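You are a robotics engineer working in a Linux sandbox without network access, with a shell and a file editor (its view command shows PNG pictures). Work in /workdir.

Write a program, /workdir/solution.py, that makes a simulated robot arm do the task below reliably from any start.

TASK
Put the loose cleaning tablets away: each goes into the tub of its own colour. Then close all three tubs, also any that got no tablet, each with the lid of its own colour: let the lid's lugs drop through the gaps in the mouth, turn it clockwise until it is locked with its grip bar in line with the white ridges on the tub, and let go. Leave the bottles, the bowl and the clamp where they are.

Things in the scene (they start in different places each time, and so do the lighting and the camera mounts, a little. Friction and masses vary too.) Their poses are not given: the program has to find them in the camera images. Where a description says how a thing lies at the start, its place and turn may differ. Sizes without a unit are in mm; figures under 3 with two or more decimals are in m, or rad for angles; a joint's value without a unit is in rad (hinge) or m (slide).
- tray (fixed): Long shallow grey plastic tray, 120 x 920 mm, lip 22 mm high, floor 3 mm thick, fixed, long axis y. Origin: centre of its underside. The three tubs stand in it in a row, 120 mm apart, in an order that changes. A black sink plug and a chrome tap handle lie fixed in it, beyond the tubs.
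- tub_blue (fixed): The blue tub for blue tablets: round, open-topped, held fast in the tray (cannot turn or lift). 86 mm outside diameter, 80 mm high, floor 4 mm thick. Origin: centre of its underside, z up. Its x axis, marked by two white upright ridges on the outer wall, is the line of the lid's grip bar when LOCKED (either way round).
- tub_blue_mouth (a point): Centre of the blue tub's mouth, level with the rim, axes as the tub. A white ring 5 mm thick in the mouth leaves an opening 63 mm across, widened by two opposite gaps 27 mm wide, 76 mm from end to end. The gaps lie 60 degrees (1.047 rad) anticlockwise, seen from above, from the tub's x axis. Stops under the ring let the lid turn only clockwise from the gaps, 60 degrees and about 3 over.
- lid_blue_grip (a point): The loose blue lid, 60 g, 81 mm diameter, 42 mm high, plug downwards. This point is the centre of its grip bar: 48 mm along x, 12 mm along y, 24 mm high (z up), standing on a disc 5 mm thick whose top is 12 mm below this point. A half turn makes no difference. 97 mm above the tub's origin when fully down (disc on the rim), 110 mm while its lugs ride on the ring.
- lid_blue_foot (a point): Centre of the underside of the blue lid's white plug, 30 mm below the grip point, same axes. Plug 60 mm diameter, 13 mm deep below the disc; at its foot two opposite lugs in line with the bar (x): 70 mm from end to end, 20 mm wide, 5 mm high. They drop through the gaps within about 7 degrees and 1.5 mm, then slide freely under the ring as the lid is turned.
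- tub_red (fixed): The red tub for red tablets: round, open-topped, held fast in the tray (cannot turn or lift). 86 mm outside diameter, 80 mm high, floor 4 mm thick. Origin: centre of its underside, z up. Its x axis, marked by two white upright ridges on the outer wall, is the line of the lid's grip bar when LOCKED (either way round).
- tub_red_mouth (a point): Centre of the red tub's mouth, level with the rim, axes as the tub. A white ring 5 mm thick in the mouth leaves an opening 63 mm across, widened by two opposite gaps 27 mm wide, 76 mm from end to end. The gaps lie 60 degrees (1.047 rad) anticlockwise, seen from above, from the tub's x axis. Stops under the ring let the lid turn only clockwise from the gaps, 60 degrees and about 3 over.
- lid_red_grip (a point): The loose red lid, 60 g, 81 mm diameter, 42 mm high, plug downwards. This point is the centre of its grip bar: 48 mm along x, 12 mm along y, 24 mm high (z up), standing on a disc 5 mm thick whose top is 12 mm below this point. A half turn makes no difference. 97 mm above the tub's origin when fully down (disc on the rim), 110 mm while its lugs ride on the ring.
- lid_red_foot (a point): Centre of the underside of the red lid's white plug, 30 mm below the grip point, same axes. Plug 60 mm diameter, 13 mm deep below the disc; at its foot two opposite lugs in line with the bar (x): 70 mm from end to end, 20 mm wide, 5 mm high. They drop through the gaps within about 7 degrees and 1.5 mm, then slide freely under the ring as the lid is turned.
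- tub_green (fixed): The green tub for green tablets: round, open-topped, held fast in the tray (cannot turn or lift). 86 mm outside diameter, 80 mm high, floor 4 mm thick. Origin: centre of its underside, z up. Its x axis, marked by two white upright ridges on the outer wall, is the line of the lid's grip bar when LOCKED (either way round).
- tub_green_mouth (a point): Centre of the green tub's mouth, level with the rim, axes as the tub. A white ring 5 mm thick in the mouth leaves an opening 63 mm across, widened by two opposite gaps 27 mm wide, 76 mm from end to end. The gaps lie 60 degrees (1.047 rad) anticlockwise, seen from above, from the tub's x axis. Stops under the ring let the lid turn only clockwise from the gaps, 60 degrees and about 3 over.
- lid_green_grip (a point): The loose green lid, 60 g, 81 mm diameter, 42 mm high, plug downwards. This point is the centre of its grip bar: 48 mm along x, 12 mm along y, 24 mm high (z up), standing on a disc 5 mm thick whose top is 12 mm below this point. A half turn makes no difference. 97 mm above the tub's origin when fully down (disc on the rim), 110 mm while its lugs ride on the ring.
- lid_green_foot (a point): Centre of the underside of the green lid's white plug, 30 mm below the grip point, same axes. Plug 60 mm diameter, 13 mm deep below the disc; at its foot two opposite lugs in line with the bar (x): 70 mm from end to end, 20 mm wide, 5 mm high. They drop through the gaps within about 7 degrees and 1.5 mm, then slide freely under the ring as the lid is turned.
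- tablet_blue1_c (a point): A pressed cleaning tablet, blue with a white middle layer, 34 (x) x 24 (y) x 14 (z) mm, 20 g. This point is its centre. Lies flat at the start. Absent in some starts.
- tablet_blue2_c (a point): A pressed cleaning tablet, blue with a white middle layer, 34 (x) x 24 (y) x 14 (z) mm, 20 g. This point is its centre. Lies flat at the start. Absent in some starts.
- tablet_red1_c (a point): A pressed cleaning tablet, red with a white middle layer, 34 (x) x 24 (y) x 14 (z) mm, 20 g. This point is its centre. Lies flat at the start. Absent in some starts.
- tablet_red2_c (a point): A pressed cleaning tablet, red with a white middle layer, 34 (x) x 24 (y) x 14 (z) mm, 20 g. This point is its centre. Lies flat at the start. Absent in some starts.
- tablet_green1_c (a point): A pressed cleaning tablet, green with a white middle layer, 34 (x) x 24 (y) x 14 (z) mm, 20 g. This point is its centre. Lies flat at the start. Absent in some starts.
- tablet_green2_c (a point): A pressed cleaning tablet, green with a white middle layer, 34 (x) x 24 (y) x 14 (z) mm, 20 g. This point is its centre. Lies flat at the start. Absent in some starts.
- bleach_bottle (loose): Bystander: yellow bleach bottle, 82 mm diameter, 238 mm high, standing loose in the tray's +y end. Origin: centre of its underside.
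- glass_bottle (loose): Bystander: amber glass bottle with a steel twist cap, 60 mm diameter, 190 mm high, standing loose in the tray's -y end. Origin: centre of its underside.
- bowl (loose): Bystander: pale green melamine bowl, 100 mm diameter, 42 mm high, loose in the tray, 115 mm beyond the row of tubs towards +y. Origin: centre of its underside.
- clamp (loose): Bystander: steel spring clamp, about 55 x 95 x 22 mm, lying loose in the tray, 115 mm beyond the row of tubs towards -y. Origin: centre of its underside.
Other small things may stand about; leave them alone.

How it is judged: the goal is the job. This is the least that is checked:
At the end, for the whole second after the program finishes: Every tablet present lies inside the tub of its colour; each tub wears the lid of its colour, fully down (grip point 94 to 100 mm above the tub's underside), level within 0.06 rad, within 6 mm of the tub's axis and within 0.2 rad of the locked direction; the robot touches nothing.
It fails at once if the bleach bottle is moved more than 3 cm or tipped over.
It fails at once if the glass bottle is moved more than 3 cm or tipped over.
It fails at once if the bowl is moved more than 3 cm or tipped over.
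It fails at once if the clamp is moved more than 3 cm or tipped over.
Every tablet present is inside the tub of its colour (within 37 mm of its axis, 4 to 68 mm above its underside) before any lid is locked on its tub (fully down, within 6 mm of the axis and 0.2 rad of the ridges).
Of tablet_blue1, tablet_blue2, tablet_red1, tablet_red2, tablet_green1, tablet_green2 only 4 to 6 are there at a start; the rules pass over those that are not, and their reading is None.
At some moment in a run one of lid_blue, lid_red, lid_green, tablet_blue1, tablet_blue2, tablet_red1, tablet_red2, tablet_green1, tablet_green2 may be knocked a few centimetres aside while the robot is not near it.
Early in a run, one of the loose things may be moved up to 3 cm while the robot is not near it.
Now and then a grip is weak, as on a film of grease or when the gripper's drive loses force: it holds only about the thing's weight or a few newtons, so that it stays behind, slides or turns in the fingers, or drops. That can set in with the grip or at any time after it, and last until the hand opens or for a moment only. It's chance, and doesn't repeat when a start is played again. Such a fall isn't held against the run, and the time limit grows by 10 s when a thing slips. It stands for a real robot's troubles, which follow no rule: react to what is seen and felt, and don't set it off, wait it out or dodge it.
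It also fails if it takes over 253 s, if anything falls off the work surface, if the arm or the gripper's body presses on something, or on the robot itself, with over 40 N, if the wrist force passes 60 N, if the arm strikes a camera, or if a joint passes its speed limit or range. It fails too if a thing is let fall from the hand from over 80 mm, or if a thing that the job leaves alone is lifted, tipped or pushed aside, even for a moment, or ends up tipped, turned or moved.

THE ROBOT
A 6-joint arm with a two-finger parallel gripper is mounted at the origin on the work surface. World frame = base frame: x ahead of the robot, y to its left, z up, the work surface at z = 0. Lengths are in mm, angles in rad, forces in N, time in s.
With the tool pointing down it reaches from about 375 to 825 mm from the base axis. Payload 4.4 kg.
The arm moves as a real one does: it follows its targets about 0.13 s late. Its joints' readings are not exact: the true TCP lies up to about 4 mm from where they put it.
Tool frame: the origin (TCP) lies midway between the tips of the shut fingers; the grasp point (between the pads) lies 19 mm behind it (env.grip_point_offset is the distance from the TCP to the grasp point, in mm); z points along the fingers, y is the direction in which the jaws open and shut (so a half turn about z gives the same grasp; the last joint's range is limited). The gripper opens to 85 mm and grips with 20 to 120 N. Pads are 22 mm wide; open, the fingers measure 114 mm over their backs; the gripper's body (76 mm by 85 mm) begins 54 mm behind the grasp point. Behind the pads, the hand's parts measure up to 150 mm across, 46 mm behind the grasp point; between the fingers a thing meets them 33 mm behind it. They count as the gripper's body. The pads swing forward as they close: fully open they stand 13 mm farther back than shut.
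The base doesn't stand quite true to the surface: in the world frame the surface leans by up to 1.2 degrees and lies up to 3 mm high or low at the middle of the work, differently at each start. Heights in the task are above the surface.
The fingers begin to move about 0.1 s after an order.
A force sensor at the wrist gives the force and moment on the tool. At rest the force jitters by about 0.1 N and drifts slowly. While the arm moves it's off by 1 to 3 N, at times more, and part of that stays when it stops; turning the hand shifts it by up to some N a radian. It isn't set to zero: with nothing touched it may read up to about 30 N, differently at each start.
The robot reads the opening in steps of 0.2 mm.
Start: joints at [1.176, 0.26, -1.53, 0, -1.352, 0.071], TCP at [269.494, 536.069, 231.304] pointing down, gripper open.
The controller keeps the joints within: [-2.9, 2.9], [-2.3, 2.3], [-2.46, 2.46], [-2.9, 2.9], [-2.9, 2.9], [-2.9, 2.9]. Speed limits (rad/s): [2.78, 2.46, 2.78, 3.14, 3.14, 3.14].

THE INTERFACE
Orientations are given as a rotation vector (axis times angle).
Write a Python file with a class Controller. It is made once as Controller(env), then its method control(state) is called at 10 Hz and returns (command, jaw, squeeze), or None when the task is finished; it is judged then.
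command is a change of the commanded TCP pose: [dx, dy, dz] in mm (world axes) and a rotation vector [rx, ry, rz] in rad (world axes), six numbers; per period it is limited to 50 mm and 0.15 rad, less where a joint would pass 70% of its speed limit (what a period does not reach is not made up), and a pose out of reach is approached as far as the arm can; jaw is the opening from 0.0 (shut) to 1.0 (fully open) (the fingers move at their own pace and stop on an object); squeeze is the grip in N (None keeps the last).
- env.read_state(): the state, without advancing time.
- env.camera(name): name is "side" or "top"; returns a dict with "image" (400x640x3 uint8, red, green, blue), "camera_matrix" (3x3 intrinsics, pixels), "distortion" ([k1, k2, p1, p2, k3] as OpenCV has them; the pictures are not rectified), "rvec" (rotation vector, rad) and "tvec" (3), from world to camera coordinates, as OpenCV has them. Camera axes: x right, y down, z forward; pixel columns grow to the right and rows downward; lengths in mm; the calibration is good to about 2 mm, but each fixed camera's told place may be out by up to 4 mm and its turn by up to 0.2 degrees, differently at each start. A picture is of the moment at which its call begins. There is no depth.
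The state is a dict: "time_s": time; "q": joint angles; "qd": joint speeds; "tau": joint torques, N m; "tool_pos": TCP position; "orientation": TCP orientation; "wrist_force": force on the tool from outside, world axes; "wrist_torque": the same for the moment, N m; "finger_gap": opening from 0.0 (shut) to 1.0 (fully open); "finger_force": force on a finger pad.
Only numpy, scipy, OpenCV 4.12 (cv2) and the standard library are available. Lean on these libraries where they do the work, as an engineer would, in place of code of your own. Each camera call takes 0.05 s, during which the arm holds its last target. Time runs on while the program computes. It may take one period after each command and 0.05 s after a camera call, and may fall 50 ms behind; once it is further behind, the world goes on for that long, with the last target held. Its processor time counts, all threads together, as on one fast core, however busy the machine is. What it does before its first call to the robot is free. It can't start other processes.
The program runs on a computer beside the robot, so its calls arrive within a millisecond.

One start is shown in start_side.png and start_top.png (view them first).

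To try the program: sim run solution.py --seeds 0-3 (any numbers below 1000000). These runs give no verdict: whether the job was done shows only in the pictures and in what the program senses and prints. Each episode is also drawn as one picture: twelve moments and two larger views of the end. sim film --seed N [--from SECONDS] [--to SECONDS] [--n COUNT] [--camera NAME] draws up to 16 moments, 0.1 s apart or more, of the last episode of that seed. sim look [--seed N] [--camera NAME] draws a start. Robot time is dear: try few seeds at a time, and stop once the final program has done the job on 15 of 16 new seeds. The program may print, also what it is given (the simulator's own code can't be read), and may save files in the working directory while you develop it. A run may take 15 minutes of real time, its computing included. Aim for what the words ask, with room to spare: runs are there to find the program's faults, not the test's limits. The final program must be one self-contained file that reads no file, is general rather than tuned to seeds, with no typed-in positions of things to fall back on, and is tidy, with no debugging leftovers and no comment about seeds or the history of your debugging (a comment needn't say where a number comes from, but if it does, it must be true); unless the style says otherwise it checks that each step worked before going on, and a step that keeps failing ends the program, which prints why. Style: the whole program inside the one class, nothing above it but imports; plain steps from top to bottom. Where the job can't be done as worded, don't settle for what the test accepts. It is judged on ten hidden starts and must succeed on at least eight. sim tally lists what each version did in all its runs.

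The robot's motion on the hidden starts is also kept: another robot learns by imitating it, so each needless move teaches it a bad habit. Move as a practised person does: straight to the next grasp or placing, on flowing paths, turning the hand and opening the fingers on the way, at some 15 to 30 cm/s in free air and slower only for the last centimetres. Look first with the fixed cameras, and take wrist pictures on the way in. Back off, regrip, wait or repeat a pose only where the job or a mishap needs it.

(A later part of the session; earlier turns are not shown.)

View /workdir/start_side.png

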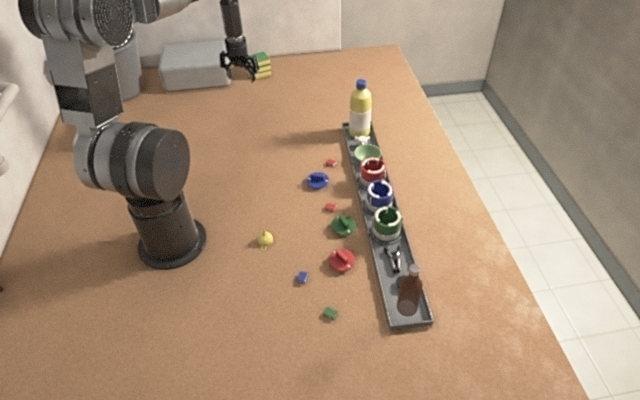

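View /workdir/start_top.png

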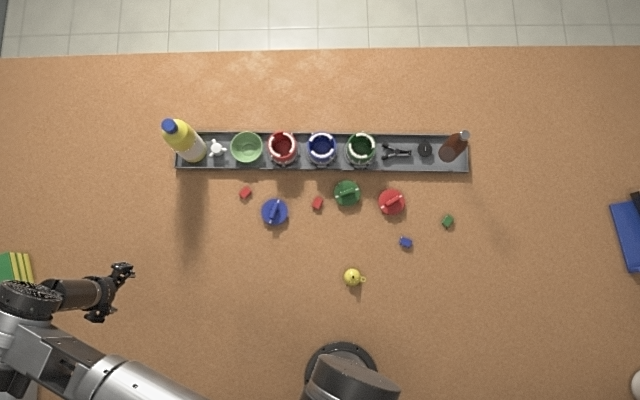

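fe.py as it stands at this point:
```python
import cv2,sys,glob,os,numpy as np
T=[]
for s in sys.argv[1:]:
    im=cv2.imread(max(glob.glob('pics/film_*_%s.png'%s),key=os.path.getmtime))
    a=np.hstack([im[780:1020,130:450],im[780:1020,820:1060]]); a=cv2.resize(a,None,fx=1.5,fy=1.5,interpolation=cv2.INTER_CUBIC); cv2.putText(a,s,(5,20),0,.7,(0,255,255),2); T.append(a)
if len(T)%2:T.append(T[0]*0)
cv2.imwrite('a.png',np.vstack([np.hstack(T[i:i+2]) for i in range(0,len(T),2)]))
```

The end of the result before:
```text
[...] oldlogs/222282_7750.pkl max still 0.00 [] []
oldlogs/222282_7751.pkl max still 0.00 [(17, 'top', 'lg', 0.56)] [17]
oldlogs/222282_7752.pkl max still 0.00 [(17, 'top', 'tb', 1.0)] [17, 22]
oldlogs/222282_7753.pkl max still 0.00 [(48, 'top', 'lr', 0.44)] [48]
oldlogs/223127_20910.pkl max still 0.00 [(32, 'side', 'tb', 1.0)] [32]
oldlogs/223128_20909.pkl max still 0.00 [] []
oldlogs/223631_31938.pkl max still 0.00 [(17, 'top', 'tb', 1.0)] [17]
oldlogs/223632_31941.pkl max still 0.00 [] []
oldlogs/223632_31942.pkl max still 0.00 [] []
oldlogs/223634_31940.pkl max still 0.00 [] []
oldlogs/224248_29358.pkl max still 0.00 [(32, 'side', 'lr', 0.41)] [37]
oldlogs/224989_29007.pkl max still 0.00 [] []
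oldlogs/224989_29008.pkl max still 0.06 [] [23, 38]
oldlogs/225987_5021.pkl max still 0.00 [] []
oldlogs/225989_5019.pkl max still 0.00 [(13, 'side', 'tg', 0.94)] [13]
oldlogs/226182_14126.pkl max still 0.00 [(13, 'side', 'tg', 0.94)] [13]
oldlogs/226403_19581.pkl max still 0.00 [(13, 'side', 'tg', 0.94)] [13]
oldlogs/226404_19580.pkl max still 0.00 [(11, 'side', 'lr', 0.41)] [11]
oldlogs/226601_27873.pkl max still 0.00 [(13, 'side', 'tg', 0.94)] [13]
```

```bash
cd /workdir && sed -n 1,345p solution.py; python3 - <<'E'
import re
s=open('/workdir/solution.py').read()
print([n for n in re.findall(r'def (\w+)',s)+re.findall(r'^    ([A-Z_]+) =',s,re.M) if len(re.findall(r'\b'+n+r'\b',s))<2], len(s.splitlines()))
E
```

```text
from collections import Counter
from itertools import product
from types import SimpleNamespace as Record

import cv2
import numpy as np
from scipy.optimize import least_squares
from scipy.spatial.transform import Rotation


class Controller:
    """Puts the tablets into their tubs, then locks the three lids.

    All places are in the table frame (mm, table top at z = 0), which the first pictures fix.
    A pose is (x, y, z, yaw): of the underside for a loose thing, and of the mouth, with yaw
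    along the gaps, for a tub. The steps are generators that yield one command per period.
    """

    COLOURS = ("blue", "red", "green")
    RIM = 83.0                  # height of the tubs' rims
    PLUG = 13.0                 # depth of a lid's plug
    DISC = 18.0                 # top of a lid's disc above its foot
    MARK = 33.0                 # radius of the two white marks on a lid's disc
    LOCK_TURN = np.pi / 3
    TIP_HEIGHT = {"tablet": 5.0, "lid": 23.0}   # fingertips above the underside of a gripped thing
    SQUEEZE = {"tablet": 25.0, "lid": 26.0}
    WIDEST = {"tablet": 38.0, "lid": 17.0}      # the widest finger gap that still is a grip
    FULL_JAW = 85.0
    FINGER = 44.3               # from a pad's pivot to the fingertip
    SENSOR = 184.0              # force sensor behind the TCP
    PERIOD = 0.1
    TRIES = 6
    CELL = 2.0                  # cell size of the maps seen from above
    MAP = (200.0, 860.0, -620.0, 620.0)
    UP = np.array([0.0, 0.0, 1.0])
    DOWN = Rotation.from_rotvec([np.pi, 0, 0])

    class Failure(Exception):
        """A step that cannot be done; the text says why."""

    def __init__(self, env):
        cv2.setNumThreads(1)
        self.env = env
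        x0, x1, y0, y1 = self.MAP
        self.X, self.Y = np.mgrid[x0:x1:self.CELL, y0:y1:self.CELL]
        self.cameras = {}
        self.lean = self.origin = None      # the table frame in the robot's frame
        self.things = []            # loose lids and tablets whose place is known
        # How many of each (kind, colour) are still to be put away; before the first look, how many at most.
        self.to_do = Counter(product(("lid", "tablet", "tablet"), self.COLOURS))
        self.locked = []
        self.lost_at_tub = None     # (kind, colour) of a tablet that slipped at the edge of its tub
        self.touched = False        # a guarded descent has met something
        self.table_felt = False
        self.jaw, self.squeeze, self.speed = self.FULL_JAW, self.SQUEEZE["tablet"], 0.0
        # Kalman filter for the TCP's reading error: an offset and two slopes for each axis,
        # and a radial and a tangential part that turn with the arm.
        self.error_fit = np.zeros(11)
        self.error_doubt = np.diag([2.5, 0.004, 0.004] * 2 + [2.5, 0.005, 0.003] + [3.0, 1.5]) ** 2
        self.steps = self.job()

    def control(self, state):
        self.state = state
        try:
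            return next(self.steps, None)
        except self.Failure as why:
            self.say(f"stopped: {why}")
            return None

    # ------------------------------------------------------------------ the job

    def job(self):
        self.survey()
        for kind, put_away in (("tablet", self.stow_tablet), ("lid", self.close_tub)):
            misses = Counter()
            while (yield from self.find_all(kind)):
                thing = self.choose_next(kind)
                name = f"the {thing.colour} {kind}"
                trouble = (yield from self.pick_up(thing)) or (yield from put_away(thing))
                if trouble:
                    self.say(f"{name} {trouble}")
                    misses[name] += 1
                    if misses[name] >= self.TRIES:
                        raise self.Failure(f"{name} was tried {self.TRIES} times; the last time it {trouble}")
        yield from self.travel([self.pos + 45 * self.UP])
        yield from self.wait(2)
        self.say("done: the tablets are put away and the three lids are locked")

    def say(self, text):
        print(f"{self.state['time_s']:.1f} s: {text}")

    def find_all(self, kind):
        """Make sure that the place of every remaining thing is known; say whether any of a kind remains."""
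        for swing in (0.6, -1.2):
            if self.missing(self.things):
                yield from self.look_with_arm_aside(swing)
        for lost in self.missing(self.things):
            name = f"the {lost[1]} {lost[0]}"
            if lost != self.lost_at_tub:
                raise self.Failure(f"{name} is not to be seen lying on the table")
            self.say(f"{name} is not on the table; it is taken to have fallen into its tub")
            self.to_do[lost] -= 1
        self.lost_at_tub = None
        return any(t.kind == kind for t in self.things)

    def choose_next(self, kind):
        """The nearest thing, with hemmed-in ones left until their neighbours are gone."""
        return min((t for t in self.things if t.kind == kind),
                   key=lambda t: np.linalg.norm(t.pose[:2] - self.pos[:2]) + 500 * (self.plan_grasp(t).room < 5))

    def pick_up(self, thing):
        """Grip a thing. Like the steps below, this returns what went wrong, or None."""
        grasp = self.plan_grasp(thing)
        cruise = self.cruise_height()
        way = [[*grasp.place[:2], cruise], grasp.place]
        if self.pos[2] < cruise - 20:
            way.insert(0, [*self.pos[:2], cruise])
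        yield from self.travel(way, grasp.yaw, grasp.opening, until=lambda: (
            np.linalg.norm(self.pos[:2] - grasp.place[:2]) < 10 and self.pos[2] < grasp.place[2] + 70))

        view = self.picture("side")
        if any(self.has_gone(view, t) for t in self.things if np.linalg.norm(t.pose[:2] - thing.pose[:2]) < 140):
            self.update_things(view)
            yield from self.wait(1)
            return "was not taken, as it or a neighbour had been moved"
        self.locate_hand(view)

        creep = 0 if grasp.room >= 4 else 20 if grasp.room >= 0 else 45
        yield from self.travel([grasp.place + creep * self.UP], grasp.yaw, end_speed=12, until=self.guard(8))
        yield from self.creep_down(grasp.place, speed=7)
        self.things = [t for t in self.things if t is not thing]
        if self.pos[2] > grasp.place[2] + 8:
            yield from self.rise_and_look()
            return "could not be reached"
        if thing.kind == "tablet" and thing.pose[2] == 0 and (not self.table_felt or self.height_doubt() > 2.3):
            yield from self.touch_table(grasp.place)
        yield from self.grip(thing.kind)
        if not self.holding():
            yield from self.rise_and_look()
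            return "was missed"
        self.hang = thing.pose[:3] - self.tcp()
        return None

    def touch_table(self, place):
        """Find the table's height with the open fingertips, which the cameras do not give well enough."""
        met = yield from self.creep_down(place - 19 * self.UP, speed=4.5, limit=4)
        if met:
            self.learn_error(self.UP, -self.tip_height(), 0.4)
            self.table_felt = True
        yield from self.ease_up(place)

    def stow_tablet(self, tablet):
        mouth = self.tubs[tablet.colour]
        wide = self.gap() > 29
        yaw = self.nearest_yaw(mouth[3] + np.pi / 2, mouth) if wide else self.yaw
        way = self.way_to_tub(mouth, radius=25, height=self.RIM + 24)
        yield from self.travel(way + [mouth[:3] + 28 * self.UP, mouth[:3] + 4 * self.UP], yaw, end_speed=28,
                               until=lambda: not self.holding())
        if self.holding():
            yield from self.creep_down(mouth[:3] - (11 if wide else 18) * self.UP, speed=28)
        off_axis = np.linalg.norm(self.tcp()[:2] - mouth[:2])
        if not self.holding() and (off_axis > 6 or self.tcp()[2] > self.RIM + 10):
            if off_axis < 45:
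                self.lost_at_tub = tablet.kind, tablet.colour
            yield from self.rise_and_look(tablet)
            return "slipped out of the fingers"
        if self.holding() and self.tcp()[2] > self.RIM - 3:
            yield from self.put_back(tablet)
            return "caught on the tub's mouth"
        yield from self.let_go(tablet, slack=4)
        return None

    def close_tub(self, lid):
        mouth = self.tubs[lid.colour]
        yaw = self.nearest_yaw(mouth[3], mouth, then=-self.LOCK_TURN)
        self.hang[:2] = 0
        # The joints stick when they reverse. The descent therefore starts a little too far out and
        # short of the tub, so that the last corrections go the way the joints already move.
        bearing = np.arctan2(mouth[1], mouth[0])
        swing = np.sign(bearing - np.arctan2(self.pos[1], self.pos[0]))
        lead = 2.5 * self.heading(bearing) - 2.5 * swing * self.heading(bearing + np.pi / 2)
        above = mouth[:3] + lead - self.hang
        way = self.way_to_tub(mouth, radius=50, height=above[2] + 22)
        yield from self.travel(way + [above + 40 * self.UP, above + 12 * self.UP], yaw, end_speed=10, until=lambda: (
            not self.holding() or np.linalg.norm(self.pos - above) < 27))

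        nudge = None
        for _ in range(self.TRIES):
            if not self.holding() and not (yield from self.regrip_on_tub(lid, mouth)):
                yield from self.rise_and_look(lid)
                return "slipped out of the fingers"
            if -3 < self.lid_height() < 15:
                yield from self.lift_lid(mouth, lead)
            height_seen = self.lid_height() > 0 and self.locate_held_lid(lid)
            aim = mouth[:3] if nudge is None else mouth[:3] + nudge
            push = yield from self.lower_lid(aim, wary=not height_seen)
            if not self.holding():
                continue
            if self.lid_height() > -4 and nudge is None:
                self.say(f"the {lid.colour} lid caught on the ring")
                self.hang[2] -= self.lid_height()
                self.locate_held_lid(lid)
                nudge = self.way_off_ring(push, self.tcp() + self.hang - aim)
            elif self.lid_height() > 4 - self.PLUG or self.tcp()[2] > self.RIM + self.DISC - 2:
                # Only fingertips lower than a disc riding on the ring prove that the lugs are through.
                self.say(f"the {lid.colour} lid has slid or tilted in the fingers")
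                yield from self.regrip_on_tub(lid, mouth)
                nudge = None
            elif (yield from self.lock_lid()):
                self.locked.append(lid.colour)
                yield from self.let_go(lid, slack=14)
                return None
            else:
                self.say(f"the {lid.colour} lid did not turn; it is lowered further")
                self.hang[2] += 2
        yield from self.put_back(lid)
        return "did not go into its tub"

    def lid_height(self):
        """The held lid's foot above the rim."""
        return (self.tcp() + self.hang)[2] - self.RIM

    def lower_lid(self, mouth, wary):
        """Lower the lid in one steady move, slowest where it may meet the ring or the rim. Returns the wrench felt."""
        depth = self.PLUG - 1   # the lugs are clear of the ring, and the disc does not yet rub on the rim
        goal = mouth - self.hang
        start = self.pos - goal
        height, rest, give = start[2], self.wrench(), np.zeros(3)
        if height < -4:
            goal[:2], start[:2] = self.pos[:2], 0
        for _ in range(100):
            speed = 6.5 + (0.4 if wary else 1.3) * max(height, 0)
            height = max(height - speed * self.PERIOD, -depth)
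            share = np.clip((height - 2) / max(start[2] - 2, 1), 0, 1)
            yield self.order([*(goal + share * start + give)[:2], goal[2] + height], self.yaw)
            push = self.wrench() - rest
            if height > 5 and abs(push[2]) < 2.5:
                rest = rest + 0.5 * push    # the sensor's offset changes with the motion
            give += 0.03 * (push[:3] - np.clip(push[:3], -3, 3))
            if push[2] > min(4.5 + 0.6 * np.linalg.norm(push[:2]), 15) or not self.holding():
                self.pos[2] = self.tcp()[2] + 0.3
                break
            if self.tcp()[2] - goal[2] < 1.2 - depth:
                break
        yield from self.wait(1)
        return self.wrench() - rest

    def lift_lid(self, mouth, lead):
        """Back up to where a new descent can start."""
        above = mouth[:3] + lead + 20 * self.UP - self.hang
        yield from self.travel([[*self.pos[:2], above[2] - 6], above], end_speed=25)

    def way_off_ring(self, push, offset):
        """A step away from the side on which the lid rests, unless its seen offset explains the miss."""
        moment = 1000 * push[3:] + np.cross((self.SENSOR - self.hang[2]) * self.UP, push[:3])
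        away = np.array([moment[1], -moment[0], 0.0])
        away /= np.linalg.norm(away) + 1e-6
        return away * np.clip(2.2 + away @ offset, 0.4, 1.5)

    def lock_lid(self):
        """Turn the seated lid to the ridges; say whether it got there. If not, turn it back."""
        start = self.yaw
        yield from self.turn_lid(start - self.LOCK_TURN + 0.03)     # keeps an off-centre lug clear of its stop
        yield from self.wait(1)
        # A bar that stayed behind would have forced the fingers apart.
        if abs(self.hand_yaw() - (start - self.LOCK_TURN)) < 0.1 and 7 < self.gap() < 13.5:
            return True
        yield from self.turn_lid(start)
        return False

    def turn_lid(self, yaw):
        """Turn about the lid's axis, giving way to the forces from the tub and pausing while they are high."""
        start, rest = self.yaw, self.wrench()
        reach = self.hang @ self.heading(start)
        axis = self.pos + reach * self.heading(start)
        for share in (1 - np.cos(np.pi * np.minimum(np.arange(1, 15) / 13, 1))) / 2:
            now = start + share * (yaw - start)
            for _ in range(4):
                yield self.order(axis - reach * self.heading(now), now)
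                push = self.wrench() - rest
                axis += 0.025 * (push[:3] - np.clip(push[:3], -3, 3))
                if push[5] * np.sign(start - yaw) > 0.9 or np.linalg.norm(push[:3]) > 35:
                    yield self.order(axis - reach * self.heading(now), self.hand_yaw())
                    return
                if np.linalg.norm(push[:3]) < 16:
                    break

    # ------------------------------------------------------------------ mishaps

    def regrip_on_tub(self, lid, mouth):
        """Let the lid settle on its tub, feel for its disc and take hold again; say whether that worked."""
        if np.linalg.norm(self.pos[:2] - mouth[:2]) > 25:
            return False
        self.jaw = 36.0
        yield from self.wait(5)
        foot, cameras = self.sight_lid(lid.colour, mouth[:3] - 3 * self.UP, (3, 3, 6))
        clear = max(foot[2] + 26 if cameras == 2 else self.RIM + (26 if cameras else 48), self.RIM + 13)
        yield from self.travel([[*foot[:2], min(self.pos[2], clear)]], until=self.guard(8))
        if not (yield from self.creep_down([*foot[:2], self.RIM - 2], speed=5, limit=4)):
            return False
        foot[2] = self.tip_height() - self.DISC
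        if foot[2] > self.RIM + 10:
            return False
        seated = foot[2] < self.RIM - self.PLUG + 3
        foot[:2] = mouth[:2] if seated else self.sight_lid(lid.colour, foot, (3, 3, 1))[0][:2]
        # Along the jaws a held lid is centred, so the offset seen there was the reading's error.
        jaws = self.heading(self.yaw + np.pi / 2)
        error = np.clip(self.hang @ jaws, -2.5, 2.5) * jaws
        yield from self.ease_up(foot - error + self.TIP_HEIGHT["lid"] * self.UP)
        yield from self.grip("lid")
        self.hang = foot - self.tcp()
        return self.holding()

    def put_back(self, thing):
        """Set the held thing down where it was taken, so that it can be gripped afresh."""
        place = thing.pose[:3] - self.hang[2] * self.UP
        cruise = self.RIM + 40 - self.hang[2]
        yield from self.travel([[*self.pos[:2], cruise], [*place[:2], cruise], place + 18 * self.UP],
                               self.nearest_yaw(thing.pose[3], place), end_speed=10)
        yield from self.creep_down(place, speed=7)
        self.jaw = self.gap() + 14
        yield from self.wait(3)
        yield from self.rise_and_look()

    def rise_and_look(self, lost=None):
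        """Lift the empty hand out of the line of sight and look for what it left or lost."""
        high = self.tcp()[2] > 75
        if lost and not high:
            self.things.append(lost)
        self.speed = 0.0
        yield from self.travel([[*self.pos[:2], max(self.pos[2], self.cruise_height())]], jaw=40.0)
        yield from self.wait(2)
        # What has fallen far may lie on its side, which misleads the side camera.
        for name in ("top",) if lost and high and lost.kind == "tablet" else ("side", "top"):
            self.update_things(self.picture(name))

    def look_with_arm_aside(self, swing):
        bearing = np.clip(np.arctan2(self.pos[1], self.pos[0]) + swing, -1.1, 1.2)
        aside = 460 * self.heading(bearing) + 150 * self.UP
        yield from self.travel([[*self.pos[:2], max(self.pos[2], 150)], aside], self.nearest_yaw(self.yaw, aside))
        yield from self.wait(2)
        self.look()

    # ------------------------------------------------------------------ planning

['__init__', 'control'] 1094
```

```bash
cd /workdir && md5sum solution.py; sim run solution.py --seeds 310,400,401,402 | grep -v drawn
```

```text
8c96f6a729d98d40a250d4134069f1c7  solution.py
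seed 310: ran (87.18 s, 0.93 s of it while the program computed)
  peaks (forces smoothed over 0.04 s; joint_speed as a share of its limit): {'wrist_N': 23.01, 'joint_speed': 0.52}
  printed:
    56.1 s: the blue lid caught on the ring
    85.9 s: done: the tablets are put away and the three lids are locked
seed 400: ran (70.98 s, 1.08 s of it while the program computed)
  peaks (forces smoothed over 0.04 s; joint_speed as a share of its limit): {'wrist_N': 17.52, 'joint_speed': 0.54}
  printed:
    69.7 s: done: the tablets are put away and the three lids are locked
seed 401: ran (79.53 s, 1.03 s of it while the program computed)
  peaks (forces smoothed over 0.04 s; joint_speed as a share of its limit): {'wrist_N': 20.98, 'joint_speed': 0.54}
  printed:
    3.1 s: the blue tablet was not taken, as it or a neighbour had been moved
    23.0 s: the blue tablet slipped out of the fingers
    78.2 s: done: the tablets are put away and the three lids are locked
seed 402: ran (66.96 s, 1.21 s of it while the program computed)
  peaks (forces smoothed over 0.04 s; joint_speed as a share of its limit): {'wrist_N': 28.05, 'joint_speed': 0.52}
  printed:
    65.7 s: done: the tablets are put away and the three lids are locked
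4 run
```

```bash
cd /workdir && sim run solution.py --seeds 403-406 | grep -v drawn; python3 fe.py 310 400 401 402 403 404 405 406
```

View /workdir/a.png

```text
seed 403: ran (66.73 s, 0.98 s of it while the program computed)
  peaks (forces smoothed over 0.04 s; joint_speed as a share of its limit): {'wrist_N': 15.52, 'joint_speed': 0.43}
  printed:
    65.4 s: done: the tablets are put away and the three lids are locked
seed 404: ran (84.02 s, 1.07 s of it while the program computed)
  peaks (forces smoothed over 0.04 s; joint_speed as a share of its limit): {'wrist_N': 26.11, 'joint_speed': 0.52}
  printed:
    82.7 s: done: the tablets are put away and the three lids are locked
seed 405: ran (85.58 s, 0.92 s of it while the program computed)
  peaks (forces smoothed over 0.04 s; joint_speed as a share of its limit): {'wrist_N': 27.48, 'joint_speed': 0.48}
  printed:
    46.7 s: the green lid slipped out of the fingers
    77.4 s: the red lid caught on the ring
    84.3 s: done: the tablets are put away and the three lids are locked
seed 406: ran (81.74 s, 0.54 s of it while the program computed)
  peaks (forces smoothed over 0.04 s; joint_speed as a share of its limit): {'wrist_N': 20.65, 'joint_speed': 0.52}
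  printed:
    42.0 s: the blue lid slipped out of the fingers
    45.4 s: the blue lid slipped out of the fingers
    80.4 s: done: the tablets are put away and the three lids are locked
4 run
```

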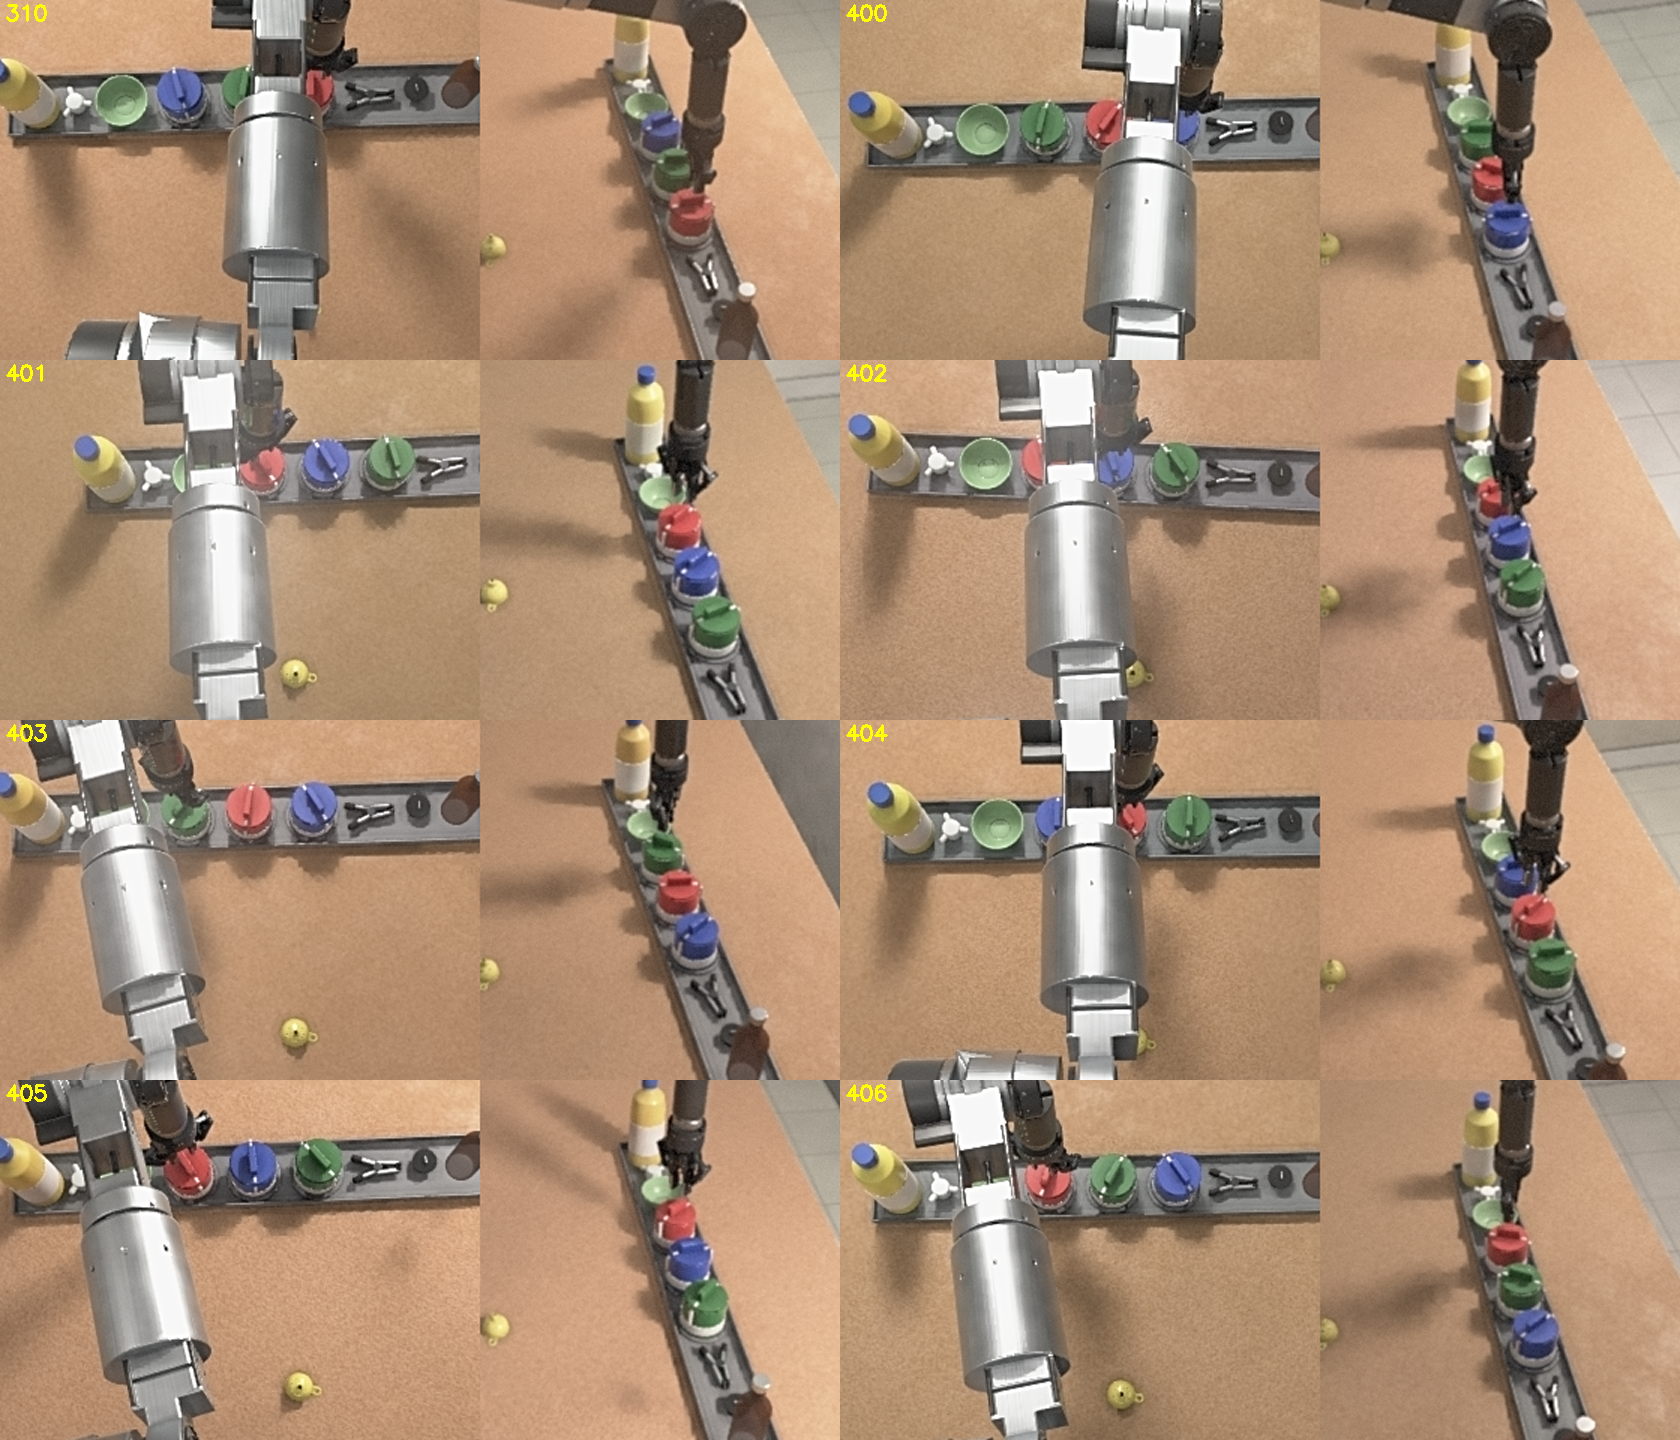

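```bash
cd /workdir && sim run solution.py --seeds 407-411 | grep -v drawn
```

```text
seed 407: ran (86.14 s, 0.99 s of it while the program computed)
  peaks (forces smoothed over 0.04 s; joint_speed as a share of its limit): {'wrist_N': 26.62, 'joint_speed': 0.5}
  printed:
    64.2 s: the blue lid has slid or tilted in the fingers
    84.8 s: done: the tablets are put away and the three lids are locked
seed 408: ran (72.08 s, 0.97 s of it while the program computed)
  peaks (forces smoothed over 0.04 s; joint_speed as a share of its limit): {'wrist_N': 20.14, 'joint_speed': 0.53}
  printed:
    36.6 s: the blue lid slipped out of the fingers
    70.8 s: done: the tablets are put away and the three lids are locked
seed 409: ran (72.35 s, 1.25 s of it while the program computed)
  peaks (forces smoothed over 0.04 s; joint_speed as a share of its limit): {'wrist_N': 30.89, 'joint_speed': 0.53}
  printed:
    71.0 s: done: the tablets are put away and the three lids are locked
seed 410: ran (78.48 s, 0.93 s of it while the program computed)
  peaks (forces smoothed over 0.04 s; joint_speed as a share of its limit): {'wrist_N': 32.27, 'joint_speed': 0.54}
  printed:
    77.2 s: done: the tablets are put away and the three lids are locked
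seed 411: ran (91.78 s, 1.08 s of it while the program computed)
  peaks (forces smoothed over 0.04 s; joint_speed as a share of its limit): {'wrist_N': 34.28, 'joint_speed': 0.5}
  printed:
    53.0 s: the red lid caught on the ring
    64.0 s: the blue lid slipped out of the fingers
    82.7 s: the green lid caught on the ring
    90.5 s: done: the tablets are put away and the three lids are locked
5 run
```

```bash
cd /workdir && sim run solution.py --seeds 412-415 | grep -v drawn; md5sum solution.py; sim tally | tail -12; python3 - <<'E'
import cv2,glob,os,numpy as np
A=[];B=[]
for s in range(400,416):
    im=cv2.imread(max(glob.glob('pics/film_*_%d.png'%s),key=os.path.getmtime))
    a=im[780:1060,60:540].copy(); cv2.putText(a,str(s),(5,20),0,.7,(0,255,255),2); A.append(np.hstack([a[:,30:450]]))
cv2.imwrite('b.png',np.vstack([np.hstack(A[i:i+4]) for i in range(0,16,4)]))
E
python3 fe.py 407 408 409 410 411 412 413 414 415
```

View /workdir/a.png

View /workdir/b.png

```text
seed 412: ran (78.83 s, 1.08 s of it while the program computed)
  peaks (forces smoothed over 0.04 s; joint_speed as a share of its limit): {'wrist_N': 14.28, 'joint_speed': 0.55}
  printed:
    77.5 s: done: the tablets are put away and the three lids are locked
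seed 413: ran (79.66 s, 1.01 s of it while the program computed)
  peaks (forces smoothed over 0.04 s; joint_speed as a share of its limit): {'wrist_N': 16.07, 'joint_speed': 0.49}
  printed:
    78.4 s: done: the tablets are put away and the three lids are locked
seed 414: ran (83.08 s, 1.03 s of it while the program computed)
  peaks (forces smoothed over 0.04 s; joint_speed as a share of its limit): {'wrist_N': 23.53, 'joint_speed': 0.42}
  printed:
    81.8 s: done: the tablets are put away and the three lids are locked
seed 415: ran (87.83 s, 0.53 s of it while the program computed)
  peaks (forces smoothed over 0.04 s; joint_speed as a share of its limit): {'wrist_N': 25.1, 'joint_speed': 0.46}
  printed:
    48.3 s: the red lid slipped out of the fingers
    54.5 s: the red lid has slid or tilted in the fingers
    64.7 s: the red lid has slid or tilted in the fingers
    86.5 s: done: the tablets are put away and the three lids are locked
4 run
8c96f6a729d98d40a250d4134069f1c7  solution.py
version 9, dev.py: 4 runs, on seeds 10,16-18; peak wrist force 36 N, highest fall 34 mm, largest shift of a thing to be left alone 0 mm
version 10, solution.py: 4 runs, on seeds 200-203; peak wrist force 64 N, highest fall 41 mm, largest shift of a thing to be left alone 0 mm
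version 11, dev.py: 1 runs, on seeds 202; peak wrist force 65 N, highest fall 27 mm, largest shift of a thing to be left alone 0 mm
version 12, solution.py: 8 runs, on seeds 202,204-210; peak wrist force 61 N, highest fall 42 mm, largest shift of a thing to be left alone 0 mm
version 13, dev.py: 2 runs, on seeds 207,210; peak wrist force 18 N, highest fall 34 mm, largest shift of a thing to be left alone 0 mm
version 14, inj.py: 2 runs, on seeds 19,207; peak wrist force 38 N, highest fall 34 mm, largest shift of a thing to be left alone 0 mm
version 15, inj.py: 1 runs, on seeds 19; peak wrist force 60 N, highest fall 35 mm, largest shift of a thing to be left alone 0 mm
version 16, inj.py: 2 runs, on seeds 19-20; peak wrist force 21 N, highest fall 41 mm, largest shift of a thing to be left alone 0 mm
version 17, inj.py: 1 runs, on seeds 19; peak wrist force 20 N, highest fall 28 mm, largest shift of a thing to be left alone 0 mm
version 18, solution.py: 12 runs, on seeds 300-311; peak wrist force 30 N, highest fall 44 mm, largest shift of a thing to be left alone 2 mm
version 19, short.py: 1 runs, on seeds 310; peak wrist force 14 N, highest fall 0 mm, largest shift of a thing to be left alone 0 mm
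version 20, solution.py as it stands: 17 runs, on seeds 310,400-415; peak wrist force 34 N, highest fall 42 mm, largest shift of a thing to be left alone 0 mm
```

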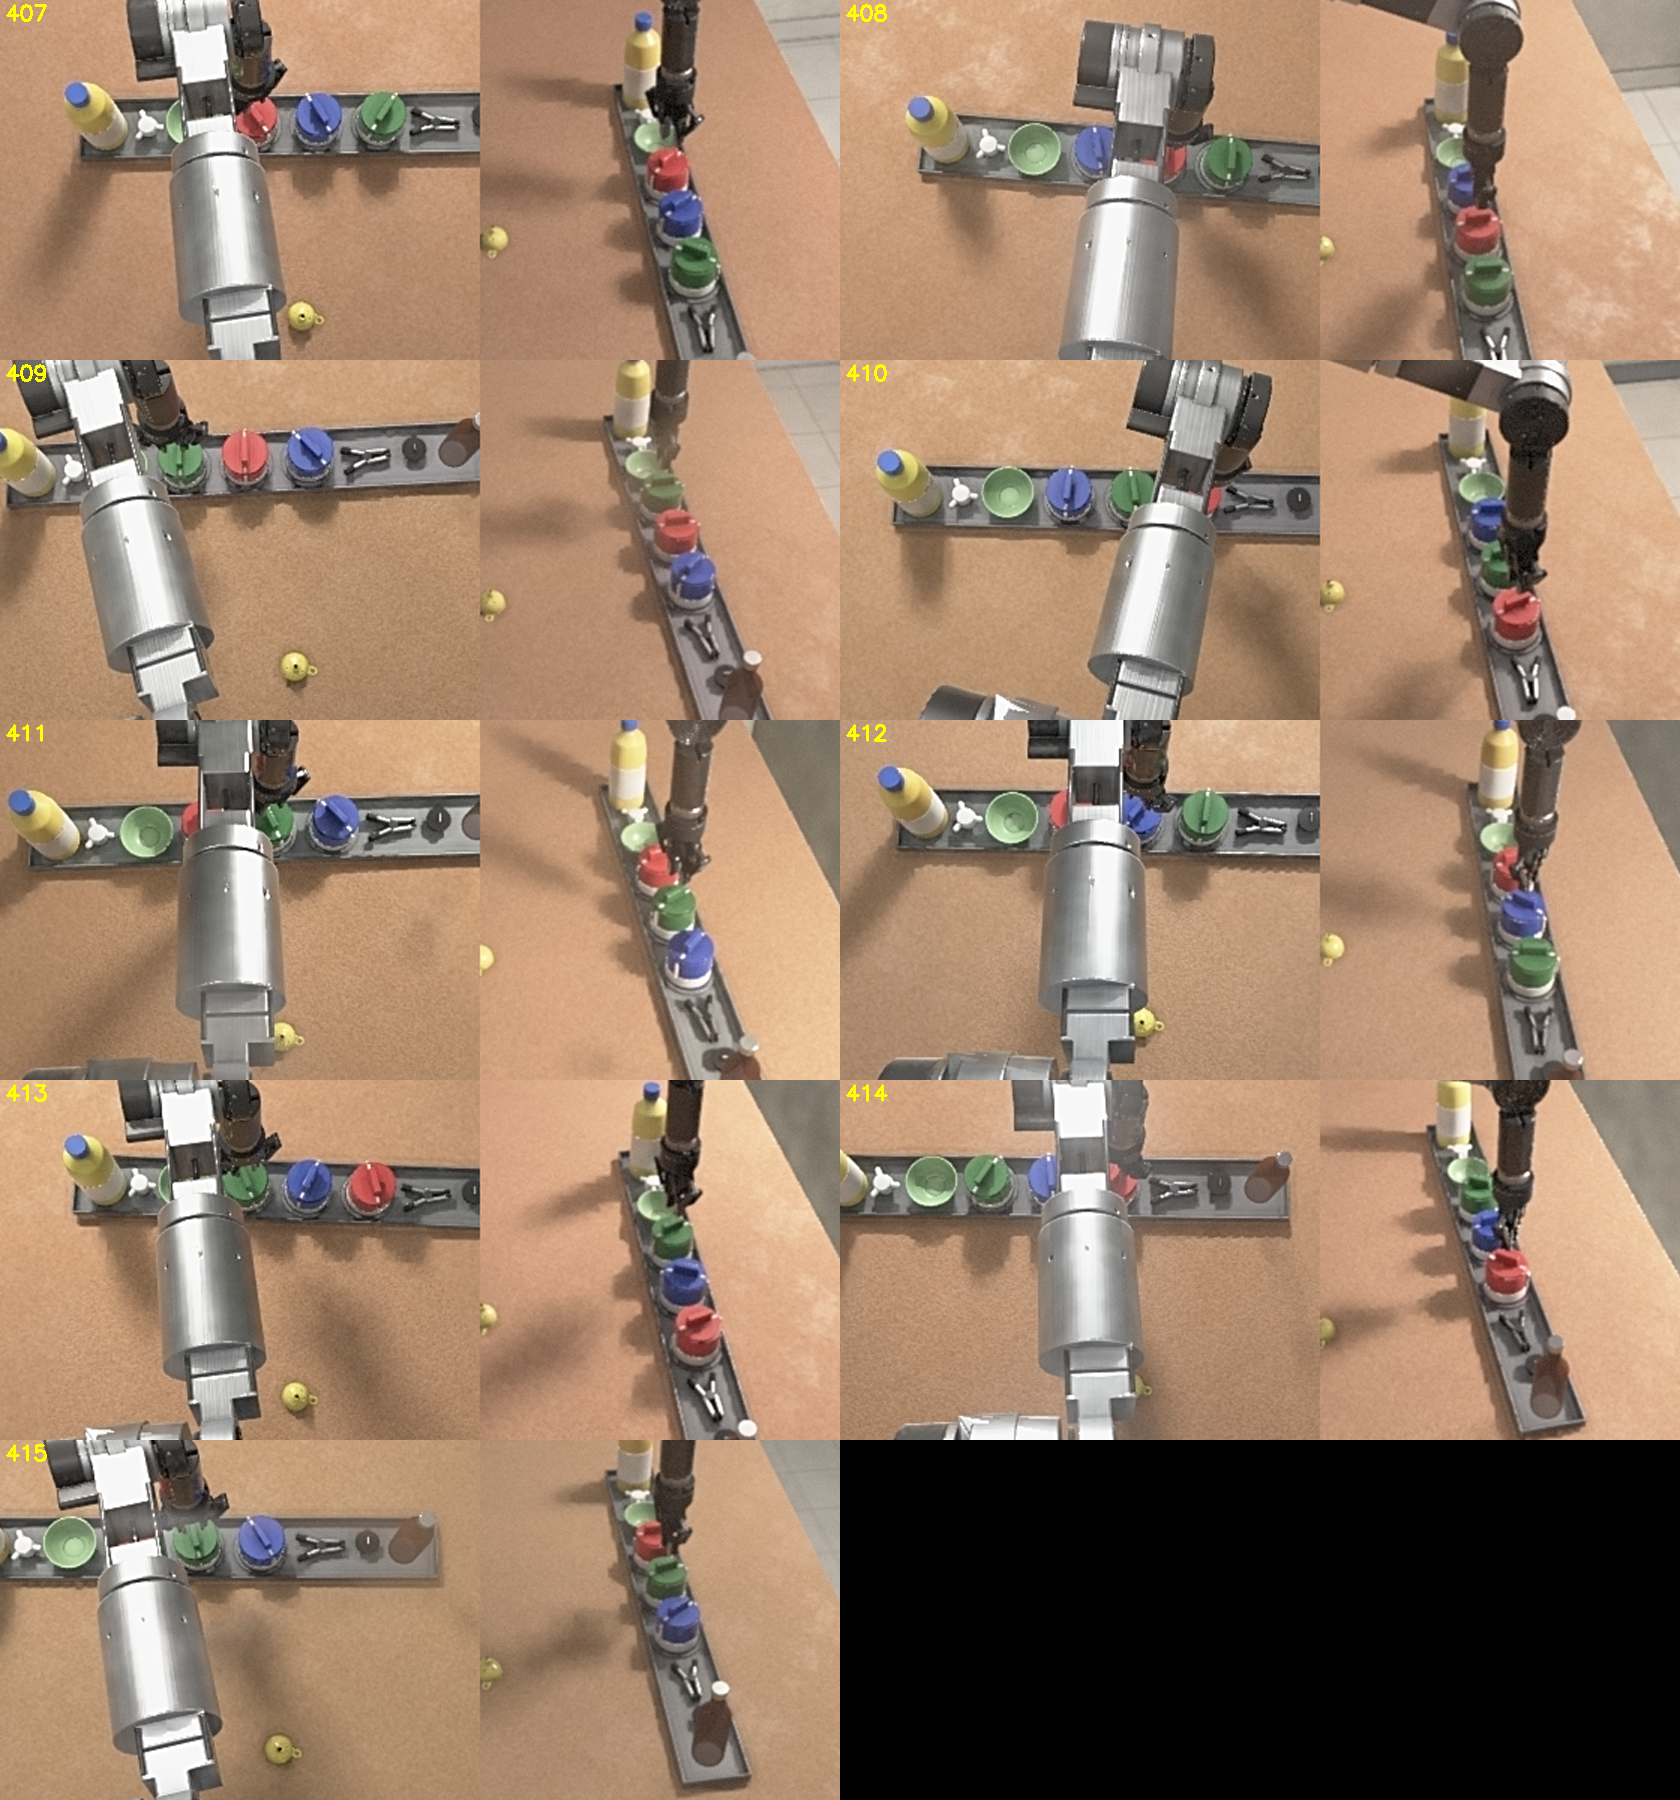

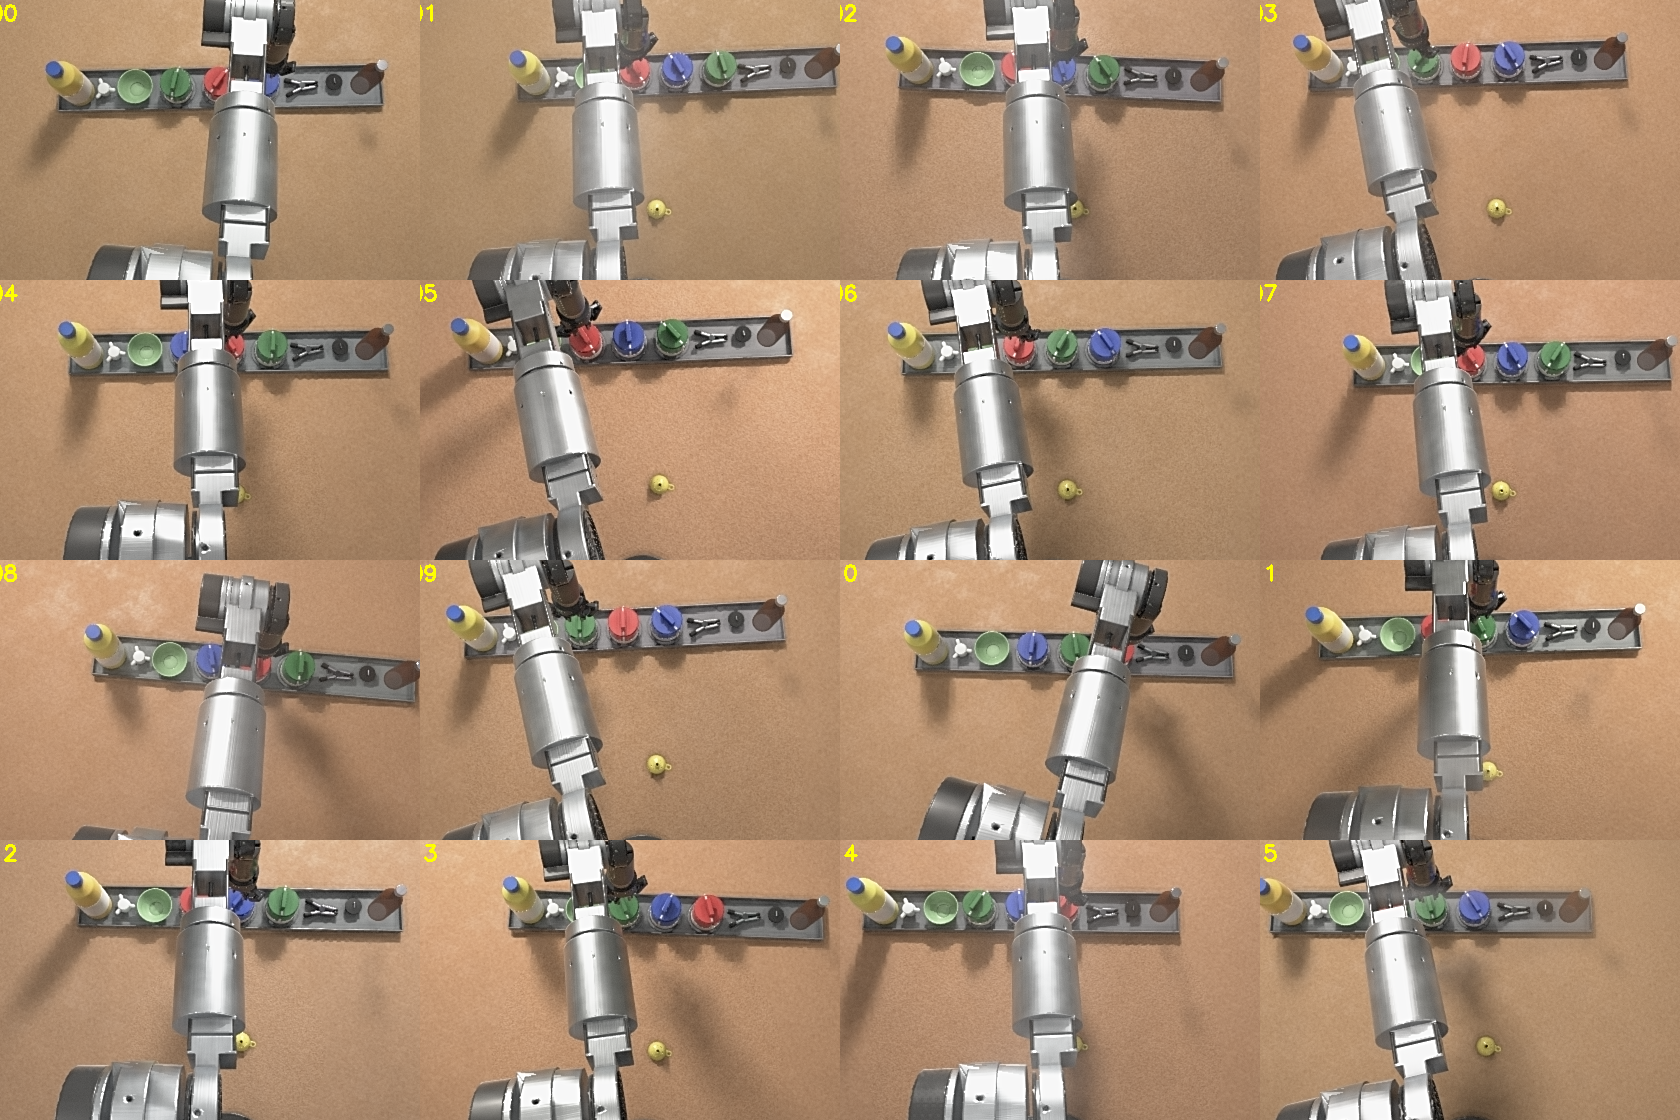

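```bash
cd /workdir && for s in $(seq 300 311); do sim look --seed $s --camera top; done 2>&1 | tail -3; ls -t pics | head -14; ls pics | grep _310
```

```text
picture: /workdir/pics/look_10.png
picture: /workdir/pics/look_11.png
picture: /workdir/pics/look_12.png
look_12.png
look_11.png
look_10.png
look_9.png
look_8.png
look_7.png
look_6.png
look_5.png
look_4.png
look_3.png
look_2.png
look_1.png
film_109_415.png
film_109_414.png
film_91_310.png
film_92_310.png
film_96_310.png
```

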